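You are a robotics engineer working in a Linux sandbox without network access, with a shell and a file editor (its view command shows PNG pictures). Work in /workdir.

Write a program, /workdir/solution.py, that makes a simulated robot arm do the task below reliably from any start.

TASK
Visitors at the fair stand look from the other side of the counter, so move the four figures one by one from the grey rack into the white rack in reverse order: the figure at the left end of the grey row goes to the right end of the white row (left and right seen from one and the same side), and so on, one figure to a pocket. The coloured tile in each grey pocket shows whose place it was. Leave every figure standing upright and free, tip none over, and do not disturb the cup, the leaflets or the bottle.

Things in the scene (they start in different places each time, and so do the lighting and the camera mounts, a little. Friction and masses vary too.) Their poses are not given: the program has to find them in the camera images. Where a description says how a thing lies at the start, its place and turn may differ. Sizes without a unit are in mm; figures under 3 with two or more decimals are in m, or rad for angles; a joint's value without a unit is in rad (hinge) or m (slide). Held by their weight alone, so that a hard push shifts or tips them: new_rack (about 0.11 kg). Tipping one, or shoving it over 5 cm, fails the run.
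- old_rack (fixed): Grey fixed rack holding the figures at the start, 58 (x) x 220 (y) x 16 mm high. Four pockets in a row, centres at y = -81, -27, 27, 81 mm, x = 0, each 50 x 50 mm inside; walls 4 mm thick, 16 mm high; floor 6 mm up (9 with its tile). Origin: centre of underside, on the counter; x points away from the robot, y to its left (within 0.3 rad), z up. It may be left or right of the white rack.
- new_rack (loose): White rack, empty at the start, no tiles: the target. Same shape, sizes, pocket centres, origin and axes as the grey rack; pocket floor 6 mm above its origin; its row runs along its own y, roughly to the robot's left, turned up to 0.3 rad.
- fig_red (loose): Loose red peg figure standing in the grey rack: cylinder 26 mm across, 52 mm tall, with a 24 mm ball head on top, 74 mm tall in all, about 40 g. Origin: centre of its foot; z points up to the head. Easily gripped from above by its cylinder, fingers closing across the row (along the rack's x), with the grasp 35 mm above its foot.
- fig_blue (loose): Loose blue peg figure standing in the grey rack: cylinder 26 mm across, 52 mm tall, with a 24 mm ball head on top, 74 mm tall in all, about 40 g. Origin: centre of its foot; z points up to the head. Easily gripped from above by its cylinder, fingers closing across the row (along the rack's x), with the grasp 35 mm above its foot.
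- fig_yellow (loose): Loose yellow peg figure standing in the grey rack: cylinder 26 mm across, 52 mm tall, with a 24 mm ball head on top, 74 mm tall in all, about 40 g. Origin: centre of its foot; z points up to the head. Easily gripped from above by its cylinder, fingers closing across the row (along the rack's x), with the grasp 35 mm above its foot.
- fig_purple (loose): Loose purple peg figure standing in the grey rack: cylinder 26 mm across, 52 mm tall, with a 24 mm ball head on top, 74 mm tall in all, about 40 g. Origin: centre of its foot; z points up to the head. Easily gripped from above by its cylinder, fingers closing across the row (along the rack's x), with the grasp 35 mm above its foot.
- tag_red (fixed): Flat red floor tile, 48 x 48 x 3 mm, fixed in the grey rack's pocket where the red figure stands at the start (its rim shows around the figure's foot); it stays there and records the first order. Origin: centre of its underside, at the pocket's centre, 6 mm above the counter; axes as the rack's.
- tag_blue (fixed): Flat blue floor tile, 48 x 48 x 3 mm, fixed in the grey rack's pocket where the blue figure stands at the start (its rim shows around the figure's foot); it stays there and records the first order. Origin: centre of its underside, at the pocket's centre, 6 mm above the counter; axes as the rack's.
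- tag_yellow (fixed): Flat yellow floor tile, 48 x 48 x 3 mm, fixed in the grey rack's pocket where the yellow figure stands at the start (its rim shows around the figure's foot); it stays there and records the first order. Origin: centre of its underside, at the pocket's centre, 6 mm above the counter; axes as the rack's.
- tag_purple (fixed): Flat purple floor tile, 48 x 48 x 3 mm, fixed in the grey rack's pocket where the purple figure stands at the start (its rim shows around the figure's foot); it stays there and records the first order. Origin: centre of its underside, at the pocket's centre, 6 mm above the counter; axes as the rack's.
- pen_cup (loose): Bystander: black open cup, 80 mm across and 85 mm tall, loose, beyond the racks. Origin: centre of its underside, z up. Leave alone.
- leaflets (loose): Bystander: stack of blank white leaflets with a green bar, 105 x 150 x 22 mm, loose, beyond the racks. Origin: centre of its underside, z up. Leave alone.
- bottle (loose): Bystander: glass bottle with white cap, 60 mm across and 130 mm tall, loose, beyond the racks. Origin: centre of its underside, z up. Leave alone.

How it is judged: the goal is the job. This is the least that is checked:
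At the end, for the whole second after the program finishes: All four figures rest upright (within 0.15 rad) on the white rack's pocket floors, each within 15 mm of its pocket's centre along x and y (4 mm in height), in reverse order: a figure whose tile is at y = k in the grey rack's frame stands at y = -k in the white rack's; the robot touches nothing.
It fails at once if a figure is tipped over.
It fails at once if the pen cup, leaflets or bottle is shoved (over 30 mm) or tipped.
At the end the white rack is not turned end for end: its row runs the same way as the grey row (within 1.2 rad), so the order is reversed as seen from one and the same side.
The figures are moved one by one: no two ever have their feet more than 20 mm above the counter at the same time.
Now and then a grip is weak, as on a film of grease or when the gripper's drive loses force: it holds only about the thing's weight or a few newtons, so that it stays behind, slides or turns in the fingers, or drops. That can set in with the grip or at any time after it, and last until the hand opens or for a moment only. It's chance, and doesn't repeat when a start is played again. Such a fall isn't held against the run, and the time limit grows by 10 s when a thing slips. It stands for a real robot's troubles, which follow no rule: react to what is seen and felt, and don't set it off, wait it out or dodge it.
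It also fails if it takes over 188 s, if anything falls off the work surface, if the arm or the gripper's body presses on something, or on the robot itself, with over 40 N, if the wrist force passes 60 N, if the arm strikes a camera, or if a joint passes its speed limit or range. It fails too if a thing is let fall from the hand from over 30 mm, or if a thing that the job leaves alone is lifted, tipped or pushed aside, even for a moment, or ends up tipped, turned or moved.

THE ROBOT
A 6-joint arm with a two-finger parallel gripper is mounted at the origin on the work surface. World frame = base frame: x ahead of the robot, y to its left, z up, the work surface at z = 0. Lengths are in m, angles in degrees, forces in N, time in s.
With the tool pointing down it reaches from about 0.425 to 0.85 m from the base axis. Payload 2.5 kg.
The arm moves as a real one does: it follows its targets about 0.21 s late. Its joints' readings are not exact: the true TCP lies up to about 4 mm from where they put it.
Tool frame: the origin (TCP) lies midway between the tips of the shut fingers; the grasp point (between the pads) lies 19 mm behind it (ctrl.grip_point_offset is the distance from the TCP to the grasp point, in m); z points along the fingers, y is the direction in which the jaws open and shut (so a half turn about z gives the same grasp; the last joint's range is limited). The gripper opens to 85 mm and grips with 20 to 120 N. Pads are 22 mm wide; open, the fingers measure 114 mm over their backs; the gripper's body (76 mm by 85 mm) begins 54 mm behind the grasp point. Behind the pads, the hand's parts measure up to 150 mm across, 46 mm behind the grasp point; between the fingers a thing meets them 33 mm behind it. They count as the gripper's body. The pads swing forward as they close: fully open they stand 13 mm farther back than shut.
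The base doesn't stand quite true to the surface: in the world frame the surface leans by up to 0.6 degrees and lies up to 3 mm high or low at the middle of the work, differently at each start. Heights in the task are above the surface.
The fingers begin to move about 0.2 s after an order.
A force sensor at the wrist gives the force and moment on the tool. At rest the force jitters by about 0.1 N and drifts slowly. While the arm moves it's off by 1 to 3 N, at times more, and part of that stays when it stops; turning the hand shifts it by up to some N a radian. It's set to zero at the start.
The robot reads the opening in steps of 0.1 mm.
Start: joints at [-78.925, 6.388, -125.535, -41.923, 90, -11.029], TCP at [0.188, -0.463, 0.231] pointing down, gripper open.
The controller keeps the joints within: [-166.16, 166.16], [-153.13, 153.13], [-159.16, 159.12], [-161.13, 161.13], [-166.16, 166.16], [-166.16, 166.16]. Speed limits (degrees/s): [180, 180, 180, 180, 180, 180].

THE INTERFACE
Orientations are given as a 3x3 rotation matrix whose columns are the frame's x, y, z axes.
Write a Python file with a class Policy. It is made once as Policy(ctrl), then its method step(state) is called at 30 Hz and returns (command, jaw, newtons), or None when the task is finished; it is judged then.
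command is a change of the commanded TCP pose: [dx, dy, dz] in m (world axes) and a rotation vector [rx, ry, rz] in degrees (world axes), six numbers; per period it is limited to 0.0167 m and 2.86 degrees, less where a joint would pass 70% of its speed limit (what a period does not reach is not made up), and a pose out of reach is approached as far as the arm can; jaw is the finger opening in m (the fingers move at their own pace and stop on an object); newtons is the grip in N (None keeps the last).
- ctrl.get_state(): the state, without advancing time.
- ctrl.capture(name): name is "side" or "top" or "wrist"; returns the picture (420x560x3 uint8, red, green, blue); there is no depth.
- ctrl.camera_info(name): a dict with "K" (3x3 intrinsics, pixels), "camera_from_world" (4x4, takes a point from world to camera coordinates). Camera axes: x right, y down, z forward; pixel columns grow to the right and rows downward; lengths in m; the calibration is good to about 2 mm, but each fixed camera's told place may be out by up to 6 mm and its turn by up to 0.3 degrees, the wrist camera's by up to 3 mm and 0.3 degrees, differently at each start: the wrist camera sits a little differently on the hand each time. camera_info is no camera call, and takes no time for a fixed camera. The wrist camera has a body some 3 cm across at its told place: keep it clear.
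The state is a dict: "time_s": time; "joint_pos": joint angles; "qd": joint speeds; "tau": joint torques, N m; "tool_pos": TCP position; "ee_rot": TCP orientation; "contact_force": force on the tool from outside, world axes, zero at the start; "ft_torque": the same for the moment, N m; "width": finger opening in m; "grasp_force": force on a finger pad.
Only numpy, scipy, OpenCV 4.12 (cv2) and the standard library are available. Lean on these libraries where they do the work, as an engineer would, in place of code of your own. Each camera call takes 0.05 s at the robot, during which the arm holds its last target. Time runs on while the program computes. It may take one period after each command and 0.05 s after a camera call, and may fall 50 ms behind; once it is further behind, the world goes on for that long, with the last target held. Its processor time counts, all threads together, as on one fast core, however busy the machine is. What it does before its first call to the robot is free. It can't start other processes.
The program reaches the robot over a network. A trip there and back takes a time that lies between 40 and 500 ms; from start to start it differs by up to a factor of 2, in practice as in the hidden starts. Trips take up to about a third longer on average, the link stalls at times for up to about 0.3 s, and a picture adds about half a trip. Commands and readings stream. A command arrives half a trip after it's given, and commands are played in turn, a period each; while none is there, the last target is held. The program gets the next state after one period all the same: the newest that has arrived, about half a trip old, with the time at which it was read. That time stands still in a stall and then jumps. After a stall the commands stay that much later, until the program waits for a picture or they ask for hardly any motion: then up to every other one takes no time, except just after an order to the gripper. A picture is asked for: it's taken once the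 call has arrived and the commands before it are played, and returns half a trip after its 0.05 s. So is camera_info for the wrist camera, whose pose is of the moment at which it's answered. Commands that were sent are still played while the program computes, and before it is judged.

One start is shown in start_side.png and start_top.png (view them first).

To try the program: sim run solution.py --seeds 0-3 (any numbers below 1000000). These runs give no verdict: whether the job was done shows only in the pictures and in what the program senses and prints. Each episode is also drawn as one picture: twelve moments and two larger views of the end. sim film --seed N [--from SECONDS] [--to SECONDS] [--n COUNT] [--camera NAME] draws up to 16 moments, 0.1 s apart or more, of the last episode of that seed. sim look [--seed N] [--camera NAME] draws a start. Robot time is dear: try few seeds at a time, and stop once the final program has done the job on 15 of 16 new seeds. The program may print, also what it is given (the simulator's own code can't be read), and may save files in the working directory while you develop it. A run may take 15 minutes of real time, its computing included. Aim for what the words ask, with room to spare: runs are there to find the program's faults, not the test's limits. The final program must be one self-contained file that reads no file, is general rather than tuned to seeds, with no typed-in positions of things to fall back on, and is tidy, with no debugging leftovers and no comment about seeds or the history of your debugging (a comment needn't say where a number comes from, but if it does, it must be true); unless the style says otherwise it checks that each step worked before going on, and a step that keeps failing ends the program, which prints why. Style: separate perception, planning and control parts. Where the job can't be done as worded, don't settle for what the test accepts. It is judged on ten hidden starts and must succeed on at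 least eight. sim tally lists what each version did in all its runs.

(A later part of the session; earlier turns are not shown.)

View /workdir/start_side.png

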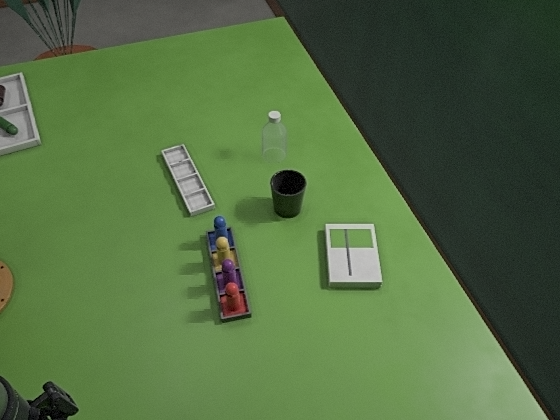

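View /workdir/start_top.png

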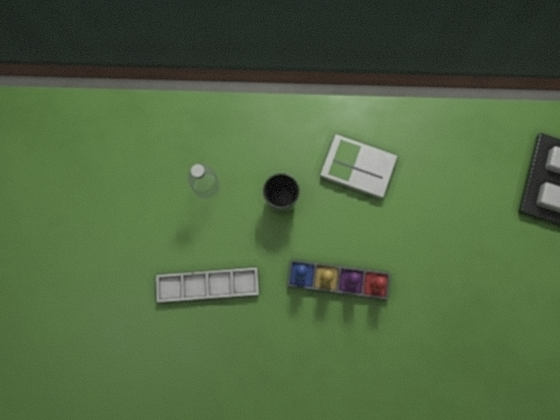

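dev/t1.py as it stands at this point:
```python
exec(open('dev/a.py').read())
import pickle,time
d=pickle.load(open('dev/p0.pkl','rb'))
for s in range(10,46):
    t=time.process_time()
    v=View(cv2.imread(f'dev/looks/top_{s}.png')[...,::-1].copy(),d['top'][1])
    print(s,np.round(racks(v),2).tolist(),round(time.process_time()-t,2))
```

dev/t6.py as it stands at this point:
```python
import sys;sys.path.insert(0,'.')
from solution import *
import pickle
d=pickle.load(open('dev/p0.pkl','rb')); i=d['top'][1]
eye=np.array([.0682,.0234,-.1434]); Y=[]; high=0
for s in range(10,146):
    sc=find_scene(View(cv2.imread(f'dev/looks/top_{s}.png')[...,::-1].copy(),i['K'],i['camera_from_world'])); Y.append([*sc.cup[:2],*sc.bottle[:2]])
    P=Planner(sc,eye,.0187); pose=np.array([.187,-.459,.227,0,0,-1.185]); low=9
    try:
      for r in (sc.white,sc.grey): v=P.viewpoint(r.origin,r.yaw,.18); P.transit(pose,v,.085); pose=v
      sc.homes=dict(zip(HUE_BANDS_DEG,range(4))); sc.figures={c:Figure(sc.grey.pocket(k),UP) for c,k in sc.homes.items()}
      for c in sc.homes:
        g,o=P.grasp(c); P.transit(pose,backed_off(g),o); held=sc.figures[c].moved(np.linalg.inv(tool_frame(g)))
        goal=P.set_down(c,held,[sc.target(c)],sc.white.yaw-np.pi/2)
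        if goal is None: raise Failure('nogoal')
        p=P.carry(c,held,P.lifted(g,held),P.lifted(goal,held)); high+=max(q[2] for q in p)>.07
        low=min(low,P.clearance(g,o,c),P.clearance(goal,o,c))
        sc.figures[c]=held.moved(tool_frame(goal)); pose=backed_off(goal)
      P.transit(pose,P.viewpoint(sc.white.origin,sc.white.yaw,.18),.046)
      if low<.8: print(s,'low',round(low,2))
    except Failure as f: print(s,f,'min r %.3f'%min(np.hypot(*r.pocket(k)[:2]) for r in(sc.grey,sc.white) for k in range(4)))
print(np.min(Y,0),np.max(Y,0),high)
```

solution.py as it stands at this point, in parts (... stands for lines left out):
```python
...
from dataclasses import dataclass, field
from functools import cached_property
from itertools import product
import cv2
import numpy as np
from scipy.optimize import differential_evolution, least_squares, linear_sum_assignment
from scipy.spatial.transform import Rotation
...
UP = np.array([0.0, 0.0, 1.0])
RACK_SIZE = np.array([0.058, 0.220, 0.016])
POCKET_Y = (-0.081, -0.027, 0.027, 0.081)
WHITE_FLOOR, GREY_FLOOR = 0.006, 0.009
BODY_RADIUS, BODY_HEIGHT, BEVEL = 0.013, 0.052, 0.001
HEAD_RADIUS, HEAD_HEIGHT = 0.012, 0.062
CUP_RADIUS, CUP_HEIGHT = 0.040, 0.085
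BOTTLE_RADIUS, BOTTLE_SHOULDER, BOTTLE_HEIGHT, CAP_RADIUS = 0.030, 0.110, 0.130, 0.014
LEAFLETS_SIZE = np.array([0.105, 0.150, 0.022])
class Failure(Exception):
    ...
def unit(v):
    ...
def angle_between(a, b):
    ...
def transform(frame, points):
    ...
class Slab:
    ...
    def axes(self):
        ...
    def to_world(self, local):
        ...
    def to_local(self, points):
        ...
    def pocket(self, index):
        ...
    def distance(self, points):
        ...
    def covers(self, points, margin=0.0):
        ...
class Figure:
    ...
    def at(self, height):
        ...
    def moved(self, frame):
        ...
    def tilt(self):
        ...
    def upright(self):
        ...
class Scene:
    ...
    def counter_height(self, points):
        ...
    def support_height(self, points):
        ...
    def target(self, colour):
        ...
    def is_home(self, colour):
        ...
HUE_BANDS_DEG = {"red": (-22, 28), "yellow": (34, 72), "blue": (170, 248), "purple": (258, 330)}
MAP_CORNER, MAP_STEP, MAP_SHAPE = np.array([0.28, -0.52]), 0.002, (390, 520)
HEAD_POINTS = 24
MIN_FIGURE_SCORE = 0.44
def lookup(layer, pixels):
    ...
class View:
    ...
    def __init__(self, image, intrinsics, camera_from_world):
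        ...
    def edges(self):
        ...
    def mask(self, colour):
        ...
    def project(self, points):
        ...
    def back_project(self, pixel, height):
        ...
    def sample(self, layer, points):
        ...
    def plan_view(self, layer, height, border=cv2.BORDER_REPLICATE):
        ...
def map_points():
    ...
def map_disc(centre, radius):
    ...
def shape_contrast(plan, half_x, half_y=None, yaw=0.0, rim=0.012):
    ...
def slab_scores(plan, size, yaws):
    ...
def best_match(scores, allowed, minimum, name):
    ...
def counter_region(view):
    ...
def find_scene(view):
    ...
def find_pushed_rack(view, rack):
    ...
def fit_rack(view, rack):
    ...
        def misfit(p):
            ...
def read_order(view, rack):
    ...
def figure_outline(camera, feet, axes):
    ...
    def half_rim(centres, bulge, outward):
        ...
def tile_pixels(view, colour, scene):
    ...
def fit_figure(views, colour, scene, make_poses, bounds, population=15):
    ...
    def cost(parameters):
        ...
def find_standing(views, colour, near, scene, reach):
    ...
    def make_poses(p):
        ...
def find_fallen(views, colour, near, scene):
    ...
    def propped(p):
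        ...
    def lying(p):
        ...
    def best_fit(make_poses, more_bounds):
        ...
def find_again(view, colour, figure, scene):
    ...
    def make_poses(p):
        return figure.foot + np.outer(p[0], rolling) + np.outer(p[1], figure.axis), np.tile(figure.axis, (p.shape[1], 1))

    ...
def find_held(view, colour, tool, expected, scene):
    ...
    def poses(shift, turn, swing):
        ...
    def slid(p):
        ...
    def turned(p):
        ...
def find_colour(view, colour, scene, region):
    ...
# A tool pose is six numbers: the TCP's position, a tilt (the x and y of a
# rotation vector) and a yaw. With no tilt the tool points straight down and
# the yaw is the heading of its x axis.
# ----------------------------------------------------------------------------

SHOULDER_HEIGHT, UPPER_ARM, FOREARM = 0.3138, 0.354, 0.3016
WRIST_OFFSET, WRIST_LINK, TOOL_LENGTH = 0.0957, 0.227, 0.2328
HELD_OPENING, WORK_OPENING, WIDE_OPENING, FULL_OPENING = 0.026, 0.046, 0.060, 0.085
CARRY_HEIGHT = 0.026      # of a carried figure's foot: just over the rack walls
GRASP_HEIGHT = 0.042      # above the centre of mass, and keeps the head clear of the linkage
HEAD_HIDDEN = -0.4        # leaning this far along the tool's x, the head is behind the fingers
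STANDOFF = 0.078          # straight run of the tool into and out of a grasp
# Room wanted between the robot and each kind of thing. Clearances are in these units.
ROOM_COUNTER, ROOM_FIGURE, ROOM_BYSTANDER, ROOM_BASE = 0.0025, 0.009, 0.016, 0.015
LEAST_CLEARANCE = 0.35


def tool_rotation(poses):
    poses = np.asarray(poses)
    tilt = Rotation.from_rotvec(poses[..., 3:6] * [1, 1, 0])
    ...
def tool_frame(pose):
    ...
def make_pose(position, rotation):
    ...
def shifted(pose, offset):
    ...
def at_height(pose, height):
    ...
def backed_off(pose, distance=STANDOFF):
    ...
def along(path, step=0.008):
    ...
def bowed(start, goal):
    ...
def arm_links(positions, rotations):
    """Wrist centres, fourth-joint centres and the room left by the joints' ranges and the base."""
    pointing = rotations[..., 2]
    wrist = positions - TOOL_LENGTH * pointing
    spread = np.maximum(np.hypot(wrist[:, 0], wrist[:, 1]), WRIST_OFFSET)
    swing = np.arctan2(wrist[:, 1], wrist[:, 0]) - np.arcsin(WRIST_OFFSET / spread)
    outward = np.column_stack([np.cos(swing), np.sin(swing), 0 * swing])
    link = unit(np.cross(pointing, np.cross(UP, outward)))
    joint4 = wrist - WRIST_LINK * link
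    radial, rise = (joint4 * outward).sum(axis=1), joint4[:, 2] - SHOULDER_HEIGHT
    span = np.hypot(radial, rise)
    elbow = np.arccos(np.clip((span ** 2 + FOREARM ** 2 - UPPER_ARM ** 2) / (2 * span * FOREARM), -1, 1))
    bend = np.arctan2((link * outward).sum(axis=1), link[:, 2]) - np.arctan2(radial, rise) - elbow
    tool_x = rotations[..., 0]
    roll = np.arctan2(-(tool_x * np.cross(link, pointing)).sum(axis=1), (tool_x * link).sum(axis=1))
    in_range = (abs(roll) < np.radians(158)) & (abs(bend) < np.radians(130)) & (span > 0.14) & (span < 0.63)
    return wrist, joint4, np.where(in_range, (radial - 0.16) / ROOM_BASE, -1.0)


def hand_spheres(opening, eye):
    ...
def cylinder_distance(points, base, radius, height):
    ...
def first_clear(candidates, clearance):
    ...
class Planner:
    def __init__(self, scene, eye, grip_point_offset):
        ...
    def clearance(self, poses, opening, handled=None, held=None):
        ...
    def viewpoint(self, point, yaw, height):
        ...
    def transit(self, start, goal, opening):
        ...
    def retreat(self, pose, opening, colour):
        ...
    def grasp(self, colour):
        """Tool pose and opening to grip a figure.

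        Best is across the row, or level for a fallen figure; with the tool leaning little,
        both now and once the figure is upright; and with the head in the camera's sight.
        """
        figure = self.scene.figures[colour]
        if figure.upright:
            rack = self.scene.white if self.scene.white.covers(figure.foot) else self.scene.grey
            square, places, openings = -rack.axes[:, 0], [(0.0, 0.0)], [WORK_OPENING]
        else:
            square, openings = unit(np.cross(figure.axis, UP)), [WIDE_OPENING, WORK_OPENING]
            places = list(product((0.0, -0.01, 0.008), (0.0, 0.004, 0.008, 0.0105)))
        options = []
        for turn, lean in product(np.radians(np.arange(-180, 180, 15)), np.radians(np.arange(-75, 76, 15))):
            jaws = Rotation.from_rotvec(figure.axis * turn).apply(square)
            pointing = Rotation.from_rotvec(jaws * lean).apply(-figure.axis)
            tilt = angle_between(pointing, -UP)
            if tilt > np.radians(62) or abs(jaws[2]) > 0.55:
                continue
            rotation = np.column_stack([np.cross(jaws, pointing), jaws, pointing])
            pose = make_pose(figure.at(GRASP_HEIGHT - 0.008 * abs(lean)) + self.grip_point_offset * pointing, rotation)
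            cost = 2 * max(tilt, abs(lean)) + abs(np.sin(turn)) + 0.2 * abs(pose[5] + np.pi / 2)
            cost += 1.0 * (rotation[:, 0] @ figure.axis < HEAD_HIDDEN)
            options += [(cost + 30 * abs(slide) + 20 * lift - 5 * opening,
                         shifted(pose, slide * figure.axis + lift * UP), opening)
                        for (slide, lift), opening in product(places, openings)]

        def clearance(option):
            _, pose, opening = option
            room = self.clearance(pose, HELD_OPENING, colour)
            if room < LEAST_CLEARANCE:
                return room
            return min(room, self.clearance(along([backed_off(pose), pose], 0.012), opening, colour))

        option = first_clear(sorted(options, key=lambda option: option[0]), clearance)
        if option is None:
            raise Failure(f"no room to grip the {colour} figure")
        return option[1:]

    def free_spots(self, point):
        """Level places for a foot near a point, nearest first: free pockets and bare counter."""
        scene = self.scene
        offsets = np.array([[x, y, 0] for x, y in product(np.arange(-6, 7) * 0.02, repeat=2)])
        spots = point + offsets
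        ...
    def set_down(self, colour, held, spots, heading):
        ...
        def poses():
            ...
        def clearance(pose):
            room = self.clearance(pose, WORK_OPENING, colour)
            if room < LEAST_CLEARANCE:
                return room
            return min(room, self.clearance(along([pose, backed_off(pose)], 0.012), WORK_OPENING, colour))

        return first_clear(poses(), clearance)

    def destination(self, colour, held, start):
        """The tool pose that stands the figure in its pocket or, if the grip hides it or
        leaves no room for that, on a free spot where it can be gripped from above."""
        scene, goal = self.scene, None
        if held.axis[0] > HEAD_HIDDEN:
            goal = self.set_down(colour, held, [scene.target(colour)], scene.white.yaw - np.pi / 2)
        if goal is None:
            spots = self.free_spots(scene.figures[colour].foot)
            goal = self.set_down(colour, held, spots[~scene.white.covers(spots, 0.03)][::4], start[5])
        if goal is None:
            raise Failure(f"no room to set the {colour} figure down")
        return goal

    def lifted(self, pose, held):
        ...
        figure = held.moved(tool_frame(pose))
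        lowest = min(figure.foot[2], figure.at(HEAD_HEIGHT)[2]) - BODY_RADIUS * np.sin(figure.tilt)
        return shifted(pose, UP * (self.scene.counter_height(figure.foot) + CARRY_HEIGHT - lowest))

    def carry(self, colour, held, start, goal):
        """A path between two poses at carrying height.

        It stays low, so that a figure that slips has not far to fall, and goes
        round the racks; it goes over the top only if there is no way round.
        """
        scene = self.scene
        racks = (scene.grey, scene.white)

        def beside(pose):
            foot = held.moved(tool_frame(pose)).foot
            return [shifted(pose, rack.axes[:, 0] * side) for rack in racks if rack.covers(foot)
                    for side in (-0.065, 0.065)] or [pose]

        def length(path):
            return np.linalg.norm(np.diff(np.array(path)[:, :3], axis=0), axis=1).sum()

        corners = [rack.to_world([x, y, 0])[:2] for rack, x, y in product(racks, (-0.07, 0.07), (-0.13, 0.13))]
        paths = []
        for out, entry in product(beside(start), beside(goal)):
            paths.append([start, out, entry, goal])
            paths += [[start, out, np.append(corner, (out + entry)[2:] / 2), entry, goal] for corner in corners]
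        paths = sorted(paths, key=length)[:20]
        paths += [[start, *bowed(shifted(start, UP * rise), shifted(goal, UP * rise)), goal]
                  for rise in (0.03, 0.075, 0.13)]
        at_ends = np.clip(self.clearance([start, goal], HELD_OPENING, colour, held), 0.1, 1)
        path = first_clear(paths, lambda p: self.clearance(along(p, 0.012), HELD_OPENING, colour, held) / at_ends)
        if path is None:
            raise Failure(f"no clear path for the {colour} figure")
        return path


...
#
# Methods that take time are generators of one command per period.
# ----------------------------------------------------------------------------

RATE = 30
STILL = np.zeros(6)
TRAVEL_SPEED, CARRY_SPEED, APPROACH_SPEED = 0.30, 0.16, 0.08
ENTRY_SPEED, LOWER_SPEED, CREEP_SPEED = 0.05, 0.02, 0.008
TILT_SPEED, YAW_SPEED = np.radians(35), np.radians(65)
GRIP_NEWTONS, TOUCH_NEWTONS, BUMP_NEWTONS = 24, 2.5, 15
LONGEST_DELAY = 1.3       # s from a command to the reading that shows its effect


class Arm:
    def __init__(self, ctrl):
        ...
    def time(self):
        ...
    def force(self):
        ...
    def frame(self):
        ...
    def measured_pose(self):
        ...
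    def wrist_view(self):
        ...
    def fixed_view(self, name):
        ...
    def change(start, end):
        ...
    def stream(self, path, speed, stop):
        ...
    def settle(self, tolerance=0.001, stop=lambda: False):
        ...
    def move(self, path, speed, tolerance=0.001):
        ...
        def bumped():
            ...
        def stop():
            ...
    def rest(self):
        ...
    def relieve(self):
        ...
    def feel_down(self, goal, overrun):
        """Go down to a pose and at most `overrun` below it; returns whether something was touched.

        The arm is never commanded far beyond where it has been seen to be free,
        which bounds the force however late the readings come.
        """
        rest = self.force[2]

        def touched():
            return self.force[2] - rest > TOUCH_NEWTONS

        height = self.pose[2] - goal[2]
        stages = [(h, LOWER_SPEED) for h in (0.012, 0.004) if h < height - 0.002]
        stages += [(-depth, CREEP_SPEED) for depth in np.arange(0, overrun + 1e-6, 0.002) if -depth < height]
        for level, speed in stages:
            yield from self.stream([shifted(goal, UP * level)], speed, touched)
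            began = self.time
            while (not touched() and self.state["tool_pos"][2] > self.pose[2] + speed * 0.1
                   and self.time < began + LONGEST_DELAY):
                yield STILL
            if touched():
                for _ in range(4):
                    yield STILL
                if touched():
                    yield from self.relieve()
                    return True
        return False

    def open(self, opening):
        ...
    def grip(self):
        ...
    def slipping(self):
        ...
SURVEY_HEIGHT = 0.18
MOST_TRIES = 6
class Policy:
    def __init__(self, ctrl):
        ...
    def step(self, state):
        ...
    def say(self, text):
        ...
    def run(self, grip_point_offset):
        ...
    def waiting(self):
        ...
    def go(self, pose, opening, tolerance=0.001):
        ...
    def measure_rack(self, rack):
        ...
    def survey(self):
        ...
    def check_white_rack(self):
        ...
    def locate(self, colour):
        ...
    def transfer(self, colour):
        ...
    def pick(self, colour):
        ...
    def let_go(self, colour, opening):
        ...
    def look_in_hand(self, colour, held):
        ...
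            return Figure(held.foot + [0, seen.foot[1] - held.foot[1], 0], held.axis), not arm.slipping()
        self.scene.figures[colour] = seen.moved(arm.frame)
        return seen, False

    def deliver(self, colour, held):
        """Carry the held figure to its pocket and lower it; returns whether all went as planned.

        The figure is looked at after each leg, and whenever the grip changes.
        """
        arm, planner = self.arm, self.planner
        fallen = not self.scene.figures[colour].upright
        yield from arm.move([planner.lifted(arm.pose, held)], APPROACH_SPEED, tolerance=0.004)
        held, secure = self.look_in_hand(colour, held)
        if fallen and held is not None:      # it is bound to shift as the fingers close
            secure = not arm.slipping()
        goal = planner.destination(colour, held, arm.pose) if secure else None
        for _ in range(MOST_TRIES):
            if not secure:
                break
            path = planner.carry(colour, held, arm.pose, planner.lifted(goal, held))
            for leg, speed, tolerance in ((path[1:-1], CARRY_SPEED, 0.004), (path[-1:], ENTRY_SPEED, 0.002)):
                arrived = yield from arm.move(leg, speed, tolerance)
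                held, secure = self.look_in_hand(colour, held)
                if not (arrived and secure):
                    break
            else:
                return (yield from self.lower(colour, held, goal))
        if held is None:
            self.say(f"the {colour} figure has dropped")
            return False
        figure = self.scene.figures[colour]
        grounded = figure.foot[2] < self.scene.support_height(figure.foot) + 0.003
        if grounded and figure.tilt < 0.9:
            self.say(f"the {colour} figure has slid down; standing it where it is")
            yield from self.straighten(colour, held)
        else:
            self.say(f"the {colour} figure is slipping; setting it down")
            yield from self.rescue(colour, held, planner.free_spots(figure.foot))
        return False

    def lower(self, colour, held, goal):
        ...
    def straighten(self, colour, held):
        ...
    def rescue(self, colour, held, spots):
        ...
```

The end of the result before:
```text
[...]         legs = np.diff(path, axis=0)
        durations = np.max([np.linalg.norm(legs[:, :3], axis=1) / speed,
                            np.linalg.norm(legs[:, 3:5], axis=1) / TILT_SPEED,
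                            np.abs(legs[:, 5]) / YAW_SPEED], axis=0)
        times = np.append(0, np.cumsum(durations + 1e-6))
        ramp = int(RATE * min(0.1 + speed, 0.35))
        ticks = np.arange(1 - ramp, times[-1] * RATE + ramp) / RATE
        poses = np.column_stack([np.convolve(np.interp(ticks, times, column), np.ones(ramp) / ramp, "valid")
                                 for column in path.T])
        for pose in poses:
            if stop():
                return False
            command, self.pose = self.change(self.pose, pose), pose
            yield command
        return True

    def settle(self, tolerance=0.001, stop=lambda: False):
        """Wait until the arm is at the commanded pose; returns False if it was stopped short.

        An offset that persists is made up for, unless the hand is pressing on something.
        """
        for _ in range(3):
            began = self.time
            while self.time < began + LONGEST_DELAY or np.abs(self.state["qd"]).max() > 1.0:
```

```bash
cd /workdir; sim film --seed 59 --from 16 --to 43.4 --n 16 --camera wrist; sim film --seed 59 --from 40.5 --to 43.4 --n 12 --camera wrist; ls -t pics | head -3
```

```text
picture: /workdir/pics/part_2_59.png
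picture: /workdir/pics/part_3_59.png
part_3_59.png
part_2_59.png
film_19_59.png
```

View /workdir/pics/part_2_59.png

View /workdir/pics/part_3_59.png

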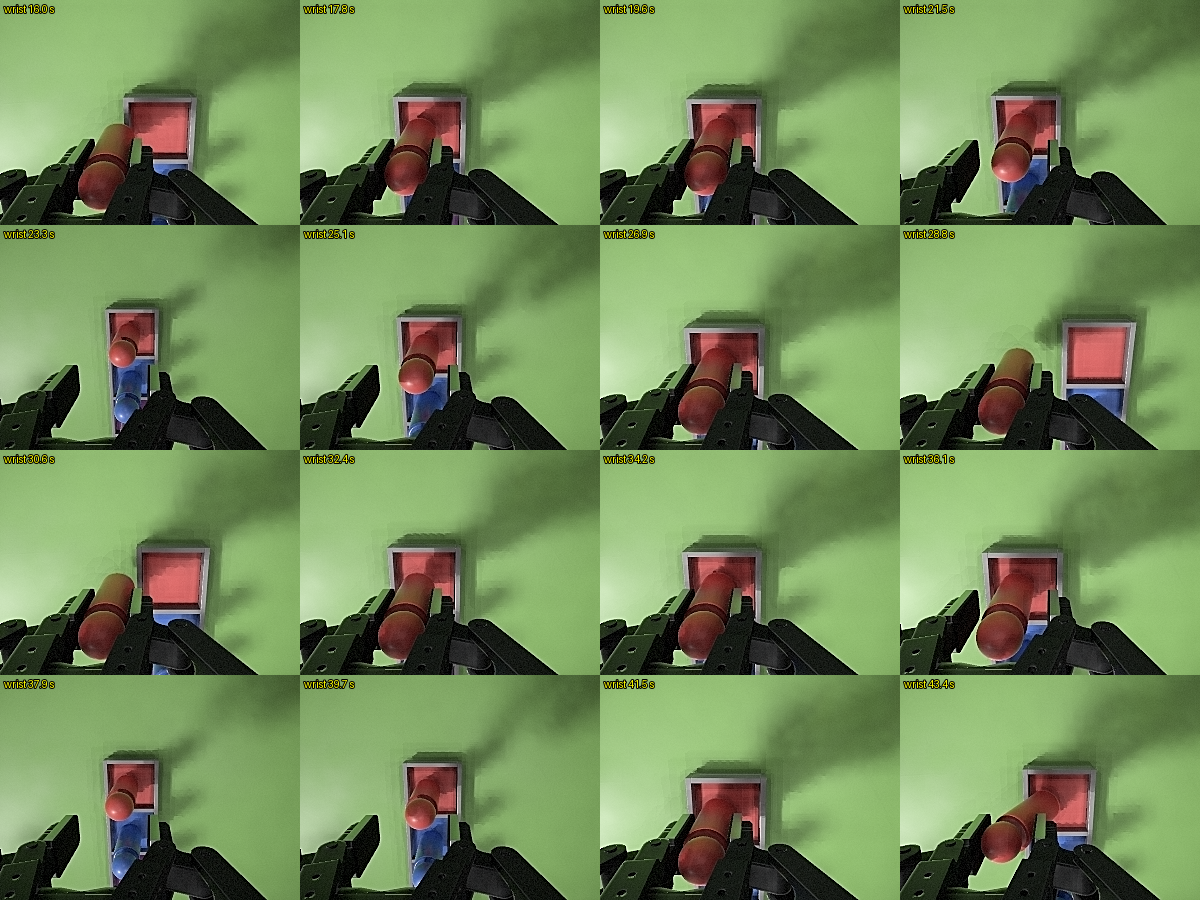

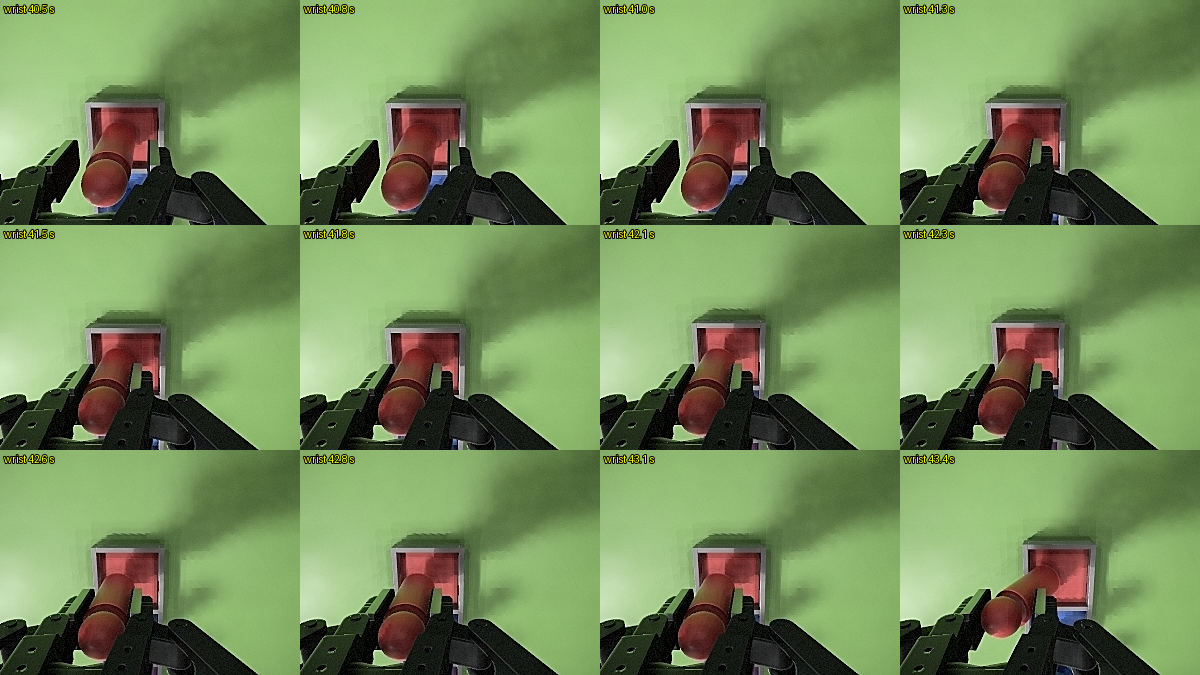

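```bash
cd /workdir; (cat solution.py; cat <<'E'
class Policy:
    def __init__(s,ctrl):
        i=ctrl.camera_info('top'); sc=find_scene(View(ctrl.capture('top'),i['K'],i['camera_from_world']))
        for r in(sc.grey,sc.white): print(r.origin.round(3),round(r.yaw,2),[round(float(np.hypot(*r.pocket(k)[:2])),3) for k in range(4)])
    def step(s,st): return None
E
) > dev/p3.py; sim run dev/p3.py --seeds 59,71,127,107,111,53,56,49 | grep -v peaks
```

```text
seed 59: ran (2.03 s, 0.39 s of it while the program computed)
  printed:
    [0.45 0.18 0.  ] -0.05 [0.457, 0.474, 0.497, 0.524]
    [ 0.4   -0.148  0.   ] 0.3 [0.48, 0.443, 0.411, 0.383]
seed 71: ran (1.92 s, 0.32 s of it while the program computed)
  printed:
    [ 0.438 -0.258  0.   ] 0.1 [0.56, 0.525, 0.493, 0.465]
    [0.348 0.276 0.   ] -0.2 [0.386, 0.424, 0.465, 0.509]
seed 127: ran (2.04 s, 0.38 s of it while the program computed)
  printed:
    [ 0.554 -0.106  0.   ] 0.25 [0.603, 0.576, 0.553, 0.535]
    [0.384 0.22  0.   ] 0.2 [0.424, 0.435, 0.452, 0.474]
seed 107: ran (1.97 s, 0.38 s of it while the program computed)
  printed:
    [ 0.442 -0.206  0.   ] 0.15 [0.537, 0.503, 0.473, 0.448]
    [0.414 0.078 0.   ] 0.3 [0.438, 0.425, 0.419, 0.42]
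seed 111: ran (1.94 s, 0.34 s of it while the program computed)
  printed:
    [ 0.428 -0.312  0.   ] 0.1 [0.587, 0.548, 0.512, 0.479]
    [0.58  0.194 0.   ] 0.3 [0.615, 0.612, 0.613, 0.619]
seed 53: ran (2.01 s, 0.37 s of it while the program computed)
  printed:
    [0.484 0.162 0.   ] 0.25 [0.511, 0.509, 0.513, 0.523]
    [ 0.43 -0.27  0.  ] 0.1 [0.561, 0.525, 0.492, 0.462]
seed 56: ran (2.02 s, 0.33 s of it while the program computed)
  printed:
    [ 0.606 -0.24   0.   ] 0.15 [0.696, 0.666, 0.639, 0.615]
    [0.392 0.278 0.   ] -0.1 [0.432, 0.463, 0.499, 0.537]
seed 49: ran (2.07 s, 0.31 s of it while the program computed)
  printed:
    [ 0.422 -0.226  0.   ] 0.05 [0.525, 0.493, 0.465, 0.442]
    [0.594 0.136 0.   ] 0.3 [0.621, 0.612, 0.608, 0.609]
8 run
```

```bash
cd /workdir; python3 - <<'E'
s=open('solution.py').read()
def R(a,b):
    global s
    assert s.count(a)==1,(a,s.count(a)); s=s.replace(a,b)
R("(radial - 0.16) / ROOM_BASE","(radial - BASE_RADIUS) / ROOM_BASE")
R("0.0025, 0.009, 0.016, 0.015","0.0025, 0.009, 0.016, 0.02")
R("HELD_OPENING, WORK_OPENING, WIDE","BASE_RADIUS = 0.165       # the fourth joint stays farther than this from the base axis\nHELD_OPENING, WORK_OPENING, WIDE")
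R("CARRY_HEIGHT = 0.026      # of a carried figure's foot: just over the rack walls","CARRY_HEIGHT = 0.054      # of the foot: clears the rack walls even if the body slides to the fingertips")
R('''        both now and once the figure is upright; and with the head in the camera's sight.
''','''        both now and once the figure is upright; and with the head in the camera's sight.
        The grip on a standing figure must also allow it to be put into its pocket: one
        close to the base can be reached only with the tool leaning.
''')
R('''                         shifted(pose, slide * figure.axis + lift * UP), opening)
''','''                         shifted(pose, slide * figure.axis + lift * UP), opening, lean)
''')
R('''        def clearance(option):
            _, pose, opening = option
            room = self.clearance(pose, HELD_OPENING, colour)
            if room < LEAST_CLEARANCE:
                return room
''','''        at_pocket = {}

        def clearance(option):
            _, pose, opening, lean = option
            room = self.clearance(pose, HELD_OPENING, colour)
            if room >= LEAST_CLEARANCE and figure.upright:
                if lean not in at_pocket:
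                    goal = self.pocket_pose(colour, figure.moved(np.linalg.inv(tool_frame(pose))))
                    at_pocket[lean] = 0 if goal is None else self.clearance(goal, WORK_OPENING, colour)
                room = min(room, at_pocket[lean])
            if room < LEAST_CLEARANCE:
                return room
''')
R('''        option = first_clear(sorted(options, key=lambda option: option[0]), clearance)
        if option is None:
            raise Failure(f"no room to grip the {colour} figure")
        return option[1:]
''','''        option = first_clear(sorted(options, key=lambda option: option[0]), clearance)
        if option is None:
            raise Failure(f"no room to grip the {colour} figure and put it down again")
        return option[1:3]
''')
R("            if tilt > np.radians(62) or abs(jaws[2]) > 0.55:","            if tilt > np.radians(35 if figure.upright else 62) or abs(jaws[2]) > 0.55:")
R('''    def destination(self, colour, held, start):
        """The tool pose that stands the figure in its pocket or, if the grip hides it or
        leaves no room for that, on a free spot where it can be gripped from above."""
        scene, goal = self.scene, None
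        if held.axis[0] > HEAD_HIDDEN:
            goal = self.set_down(colour, held, [scene.target(colour)], scene.white.yaw - np.pi / 2)
''','''    def pocket_pose(self, colour, held):
        """The tool pose that stands a figure in its pocket; None if the grip hides it or leaves no room."""
        if held.axis[0] < HEAD_HIDDEN:
            return None
        return self.set_down(colour, held, [self.scene.target(colour)], self.scene.white.yaw - np.pi / 2)

    def destination(self, colour, held, start):
        """The pocket pose or, failing that, one on a free spot where the figure can be gripped afresh."""
        scene, goal = self.scene, self.pocket_pose(colour, held)
''')
R('''        It stays low, so that a figure that slips has not far to fall, and goes
        round the racks; it goes over the top only if there is no way round.
''','''        It goes round the other figures, so that one that slips has not far to fall
        and lands on none of them; it goes over the top only if there is no way round.
''')
R("for rise in (0.03, 0.075, 0.13)","for rise in (0.0, 0.05, 0.1)")
R('''        stages = [(h, LOWER_SPEED) for h in (0.012, 0.004) if h < height - 0.002]
''','''        stages = [(level, speed) for level, speed in ((0.028, APPROACH_SPEED), (0.014, LOWER_SPEED),
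                                                      (0.004, LOWER_SPEED)) if level < height - 0.002]
''')
R("ENTRY_SPEED, LOWER_SPEED, CREEP_SPEED = 0.05, 0.02, 0.008","LOWER_SPEED, CREEP_SPEED = 0.025, 0.008")
R('''            for leg, speed, tolerance in ((path[1:-1], CARRY_SPEED, 0.004), (path[-1:], ENTRY_SPEED, 0.002)):
                arrived = yield from arm.move(leg, speed, tolerance)
                held, secure = self.look_in_hand(colour, held)
                if not (arrived and secure):
                    break
            else:
''','''            arrived = yield from arm.move(path[1:], CARRY_SPEED, tolerance=0.002)
            held, secure = self.look_in_hand(colour, held)
            if arrived and secure:
''')
R("The figure is looked at after each leg, and whenever the grip changes.","The figure is looked at after the lift, above the pocket, and whenever the grip changes.")
R('''        return figure.foot + np.outer(p[0], rolling) + np.outer(p[1], figure.axis), np.tile(figure.axis, (p.shape[1], 1))
''','''        feet = figure.foot + np.outer(p[0], rolling) + np.outer(p[1], figure.axis)
        return feet, np.tile(figure.axis, (len(feet), 1))
''')
open('solution.py','w').write(s)
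E
cat > dev/t13.py <<'E'
import sys;sys.path.insert(0,'.')
from solution import *
import pickle,time
d=pickle.load(open('dev/p0.pkl','rb')); i=d['top'][1]
eye=np.array([.0682,.0234,-.1434]); rng=np.random.default_rng(0)
def scenes():
    for s in range(10,146):
        yield s,find_scene(View(cv2.imread(f'dev/looks/top_{s}.png')[...,::-1].copy(),i['K'],i['camera_from_world']))
    for k in range(80):
        sg=rng.choice([-1,1]); R=[]
        for s in(sg,-sg):
            az=s*rng.uniform(.3,.7); r=rng.uniform(.42,.45); R.append((np.array([r*np.cos(az),r*np.sin(az),0]),rng.uniform(-.3,.3)))
        yield 1000+k,Scene(Slab(*R[0],RACK_SIZE,.009),Slab(*R[1],RACK_SIZE,.006),Slab(np.array([.72,-.2,0]),0,LEAFLETS_SIZE),np.array([.68,0,0]),np.array([.68,.2,0]))
high=0;tm=0;nl=0
for s,sc in scenes():
    P=Planner(sc,eye,.0187); pose=np.array([.187,-.459,.227,0,0,-1.185]); low=9; leans=[]; t=time.process_time()
    rmin=min(np.hypot(*r.pocket(k)[:2]) for r in(sc.grey,sc.white) for k in range(4))
    try:
      for r in (sc.white,sc.grey): v=P.viewpoint(r.origin,r.yaw,.18); P.transit(pose,v,.085); pose=v
      sc.homes=dict(zip(HUE_BANDS_DEG,range(4))); sc.figures={c:Figure(sc.grey.pocket(k),UP) for c,k in sc.homes.items()}
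      for c in sc.homes:
        g,o=P.grasp(c); P.transit(pose,backed_off(g),o); held=sc.figures[c].moved(np.linalg.inv(tool_frame(g)))
        goal=P.pocket_pose(c,held); leans.append(round(np.degrees(np.arcsin(held.axis[0]))))
        p=P.carry(c,held,P.lifted(g,held),P.lifted(goal,held)); high+=max(q[2] for q in p)>.1
        low=min(low,P.clearance(g,o,c),P.clearance(goal,o,c),P.clearance(along(p),.026,c,held))
        sc.figures[c]=held.moved(tool_frame(goal)); pose=backed_off(goal)
      P.transit(pose,P.viewpoint(sc.white.origin,sc.white.yaw,.18),.046)
      nl+=any(leans)
      if low<.8 or (any(leans) and s<1000): print(s,'low',round(low,2),leans,round(rmin,3))
    except Failure as f: print(s,f,'min r %.3f'%rmin,leans)
    tm=max(tm,time.process_time()-t)
print(high,tm,nl)
E
python3 dev/t13.py
```

```text
16 low 1.05 [-15, -15, 0, 0] 0.382
26 low 1.0 [0, 0, 0, -15] 0.436
30 low 1.01 [0, 0, -15, 15] 0.418
35 low 1.97 [-15, 0, 0, 0] 0.409
49 low 1.36 [0, 0, 0, -15] 0.416
55 low 1.13 [0, 0, 15, 0] 0.578
59 low 1.12 [-15, -15, 0, 0] 0.381
71 low 1.31 [0, 0, 0, -15] 0.416
145 low 1.12 [0, 0, -15, -15] 0.413
1000 no clear path for the hand min r 0.374 [30, 15]
1004 no clear path for the hand min r 0.378 [0, 0, -15]
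1037 no clear path for the hand min r 0.399 [0, 0, 0]
1046 no clear path for the hand min r 0.413 [0, 0, 0]
1049 no clear path for the red figure min r 0.370 [15]
1052 no clear path for the hand min r 0.395 [15, 15]
1060 no clear path for the hand min r 0.373 [15, 15]
1074 no clear path for the hand min r 0.404 [15, 15]
1 0.2871445010000002 78
```

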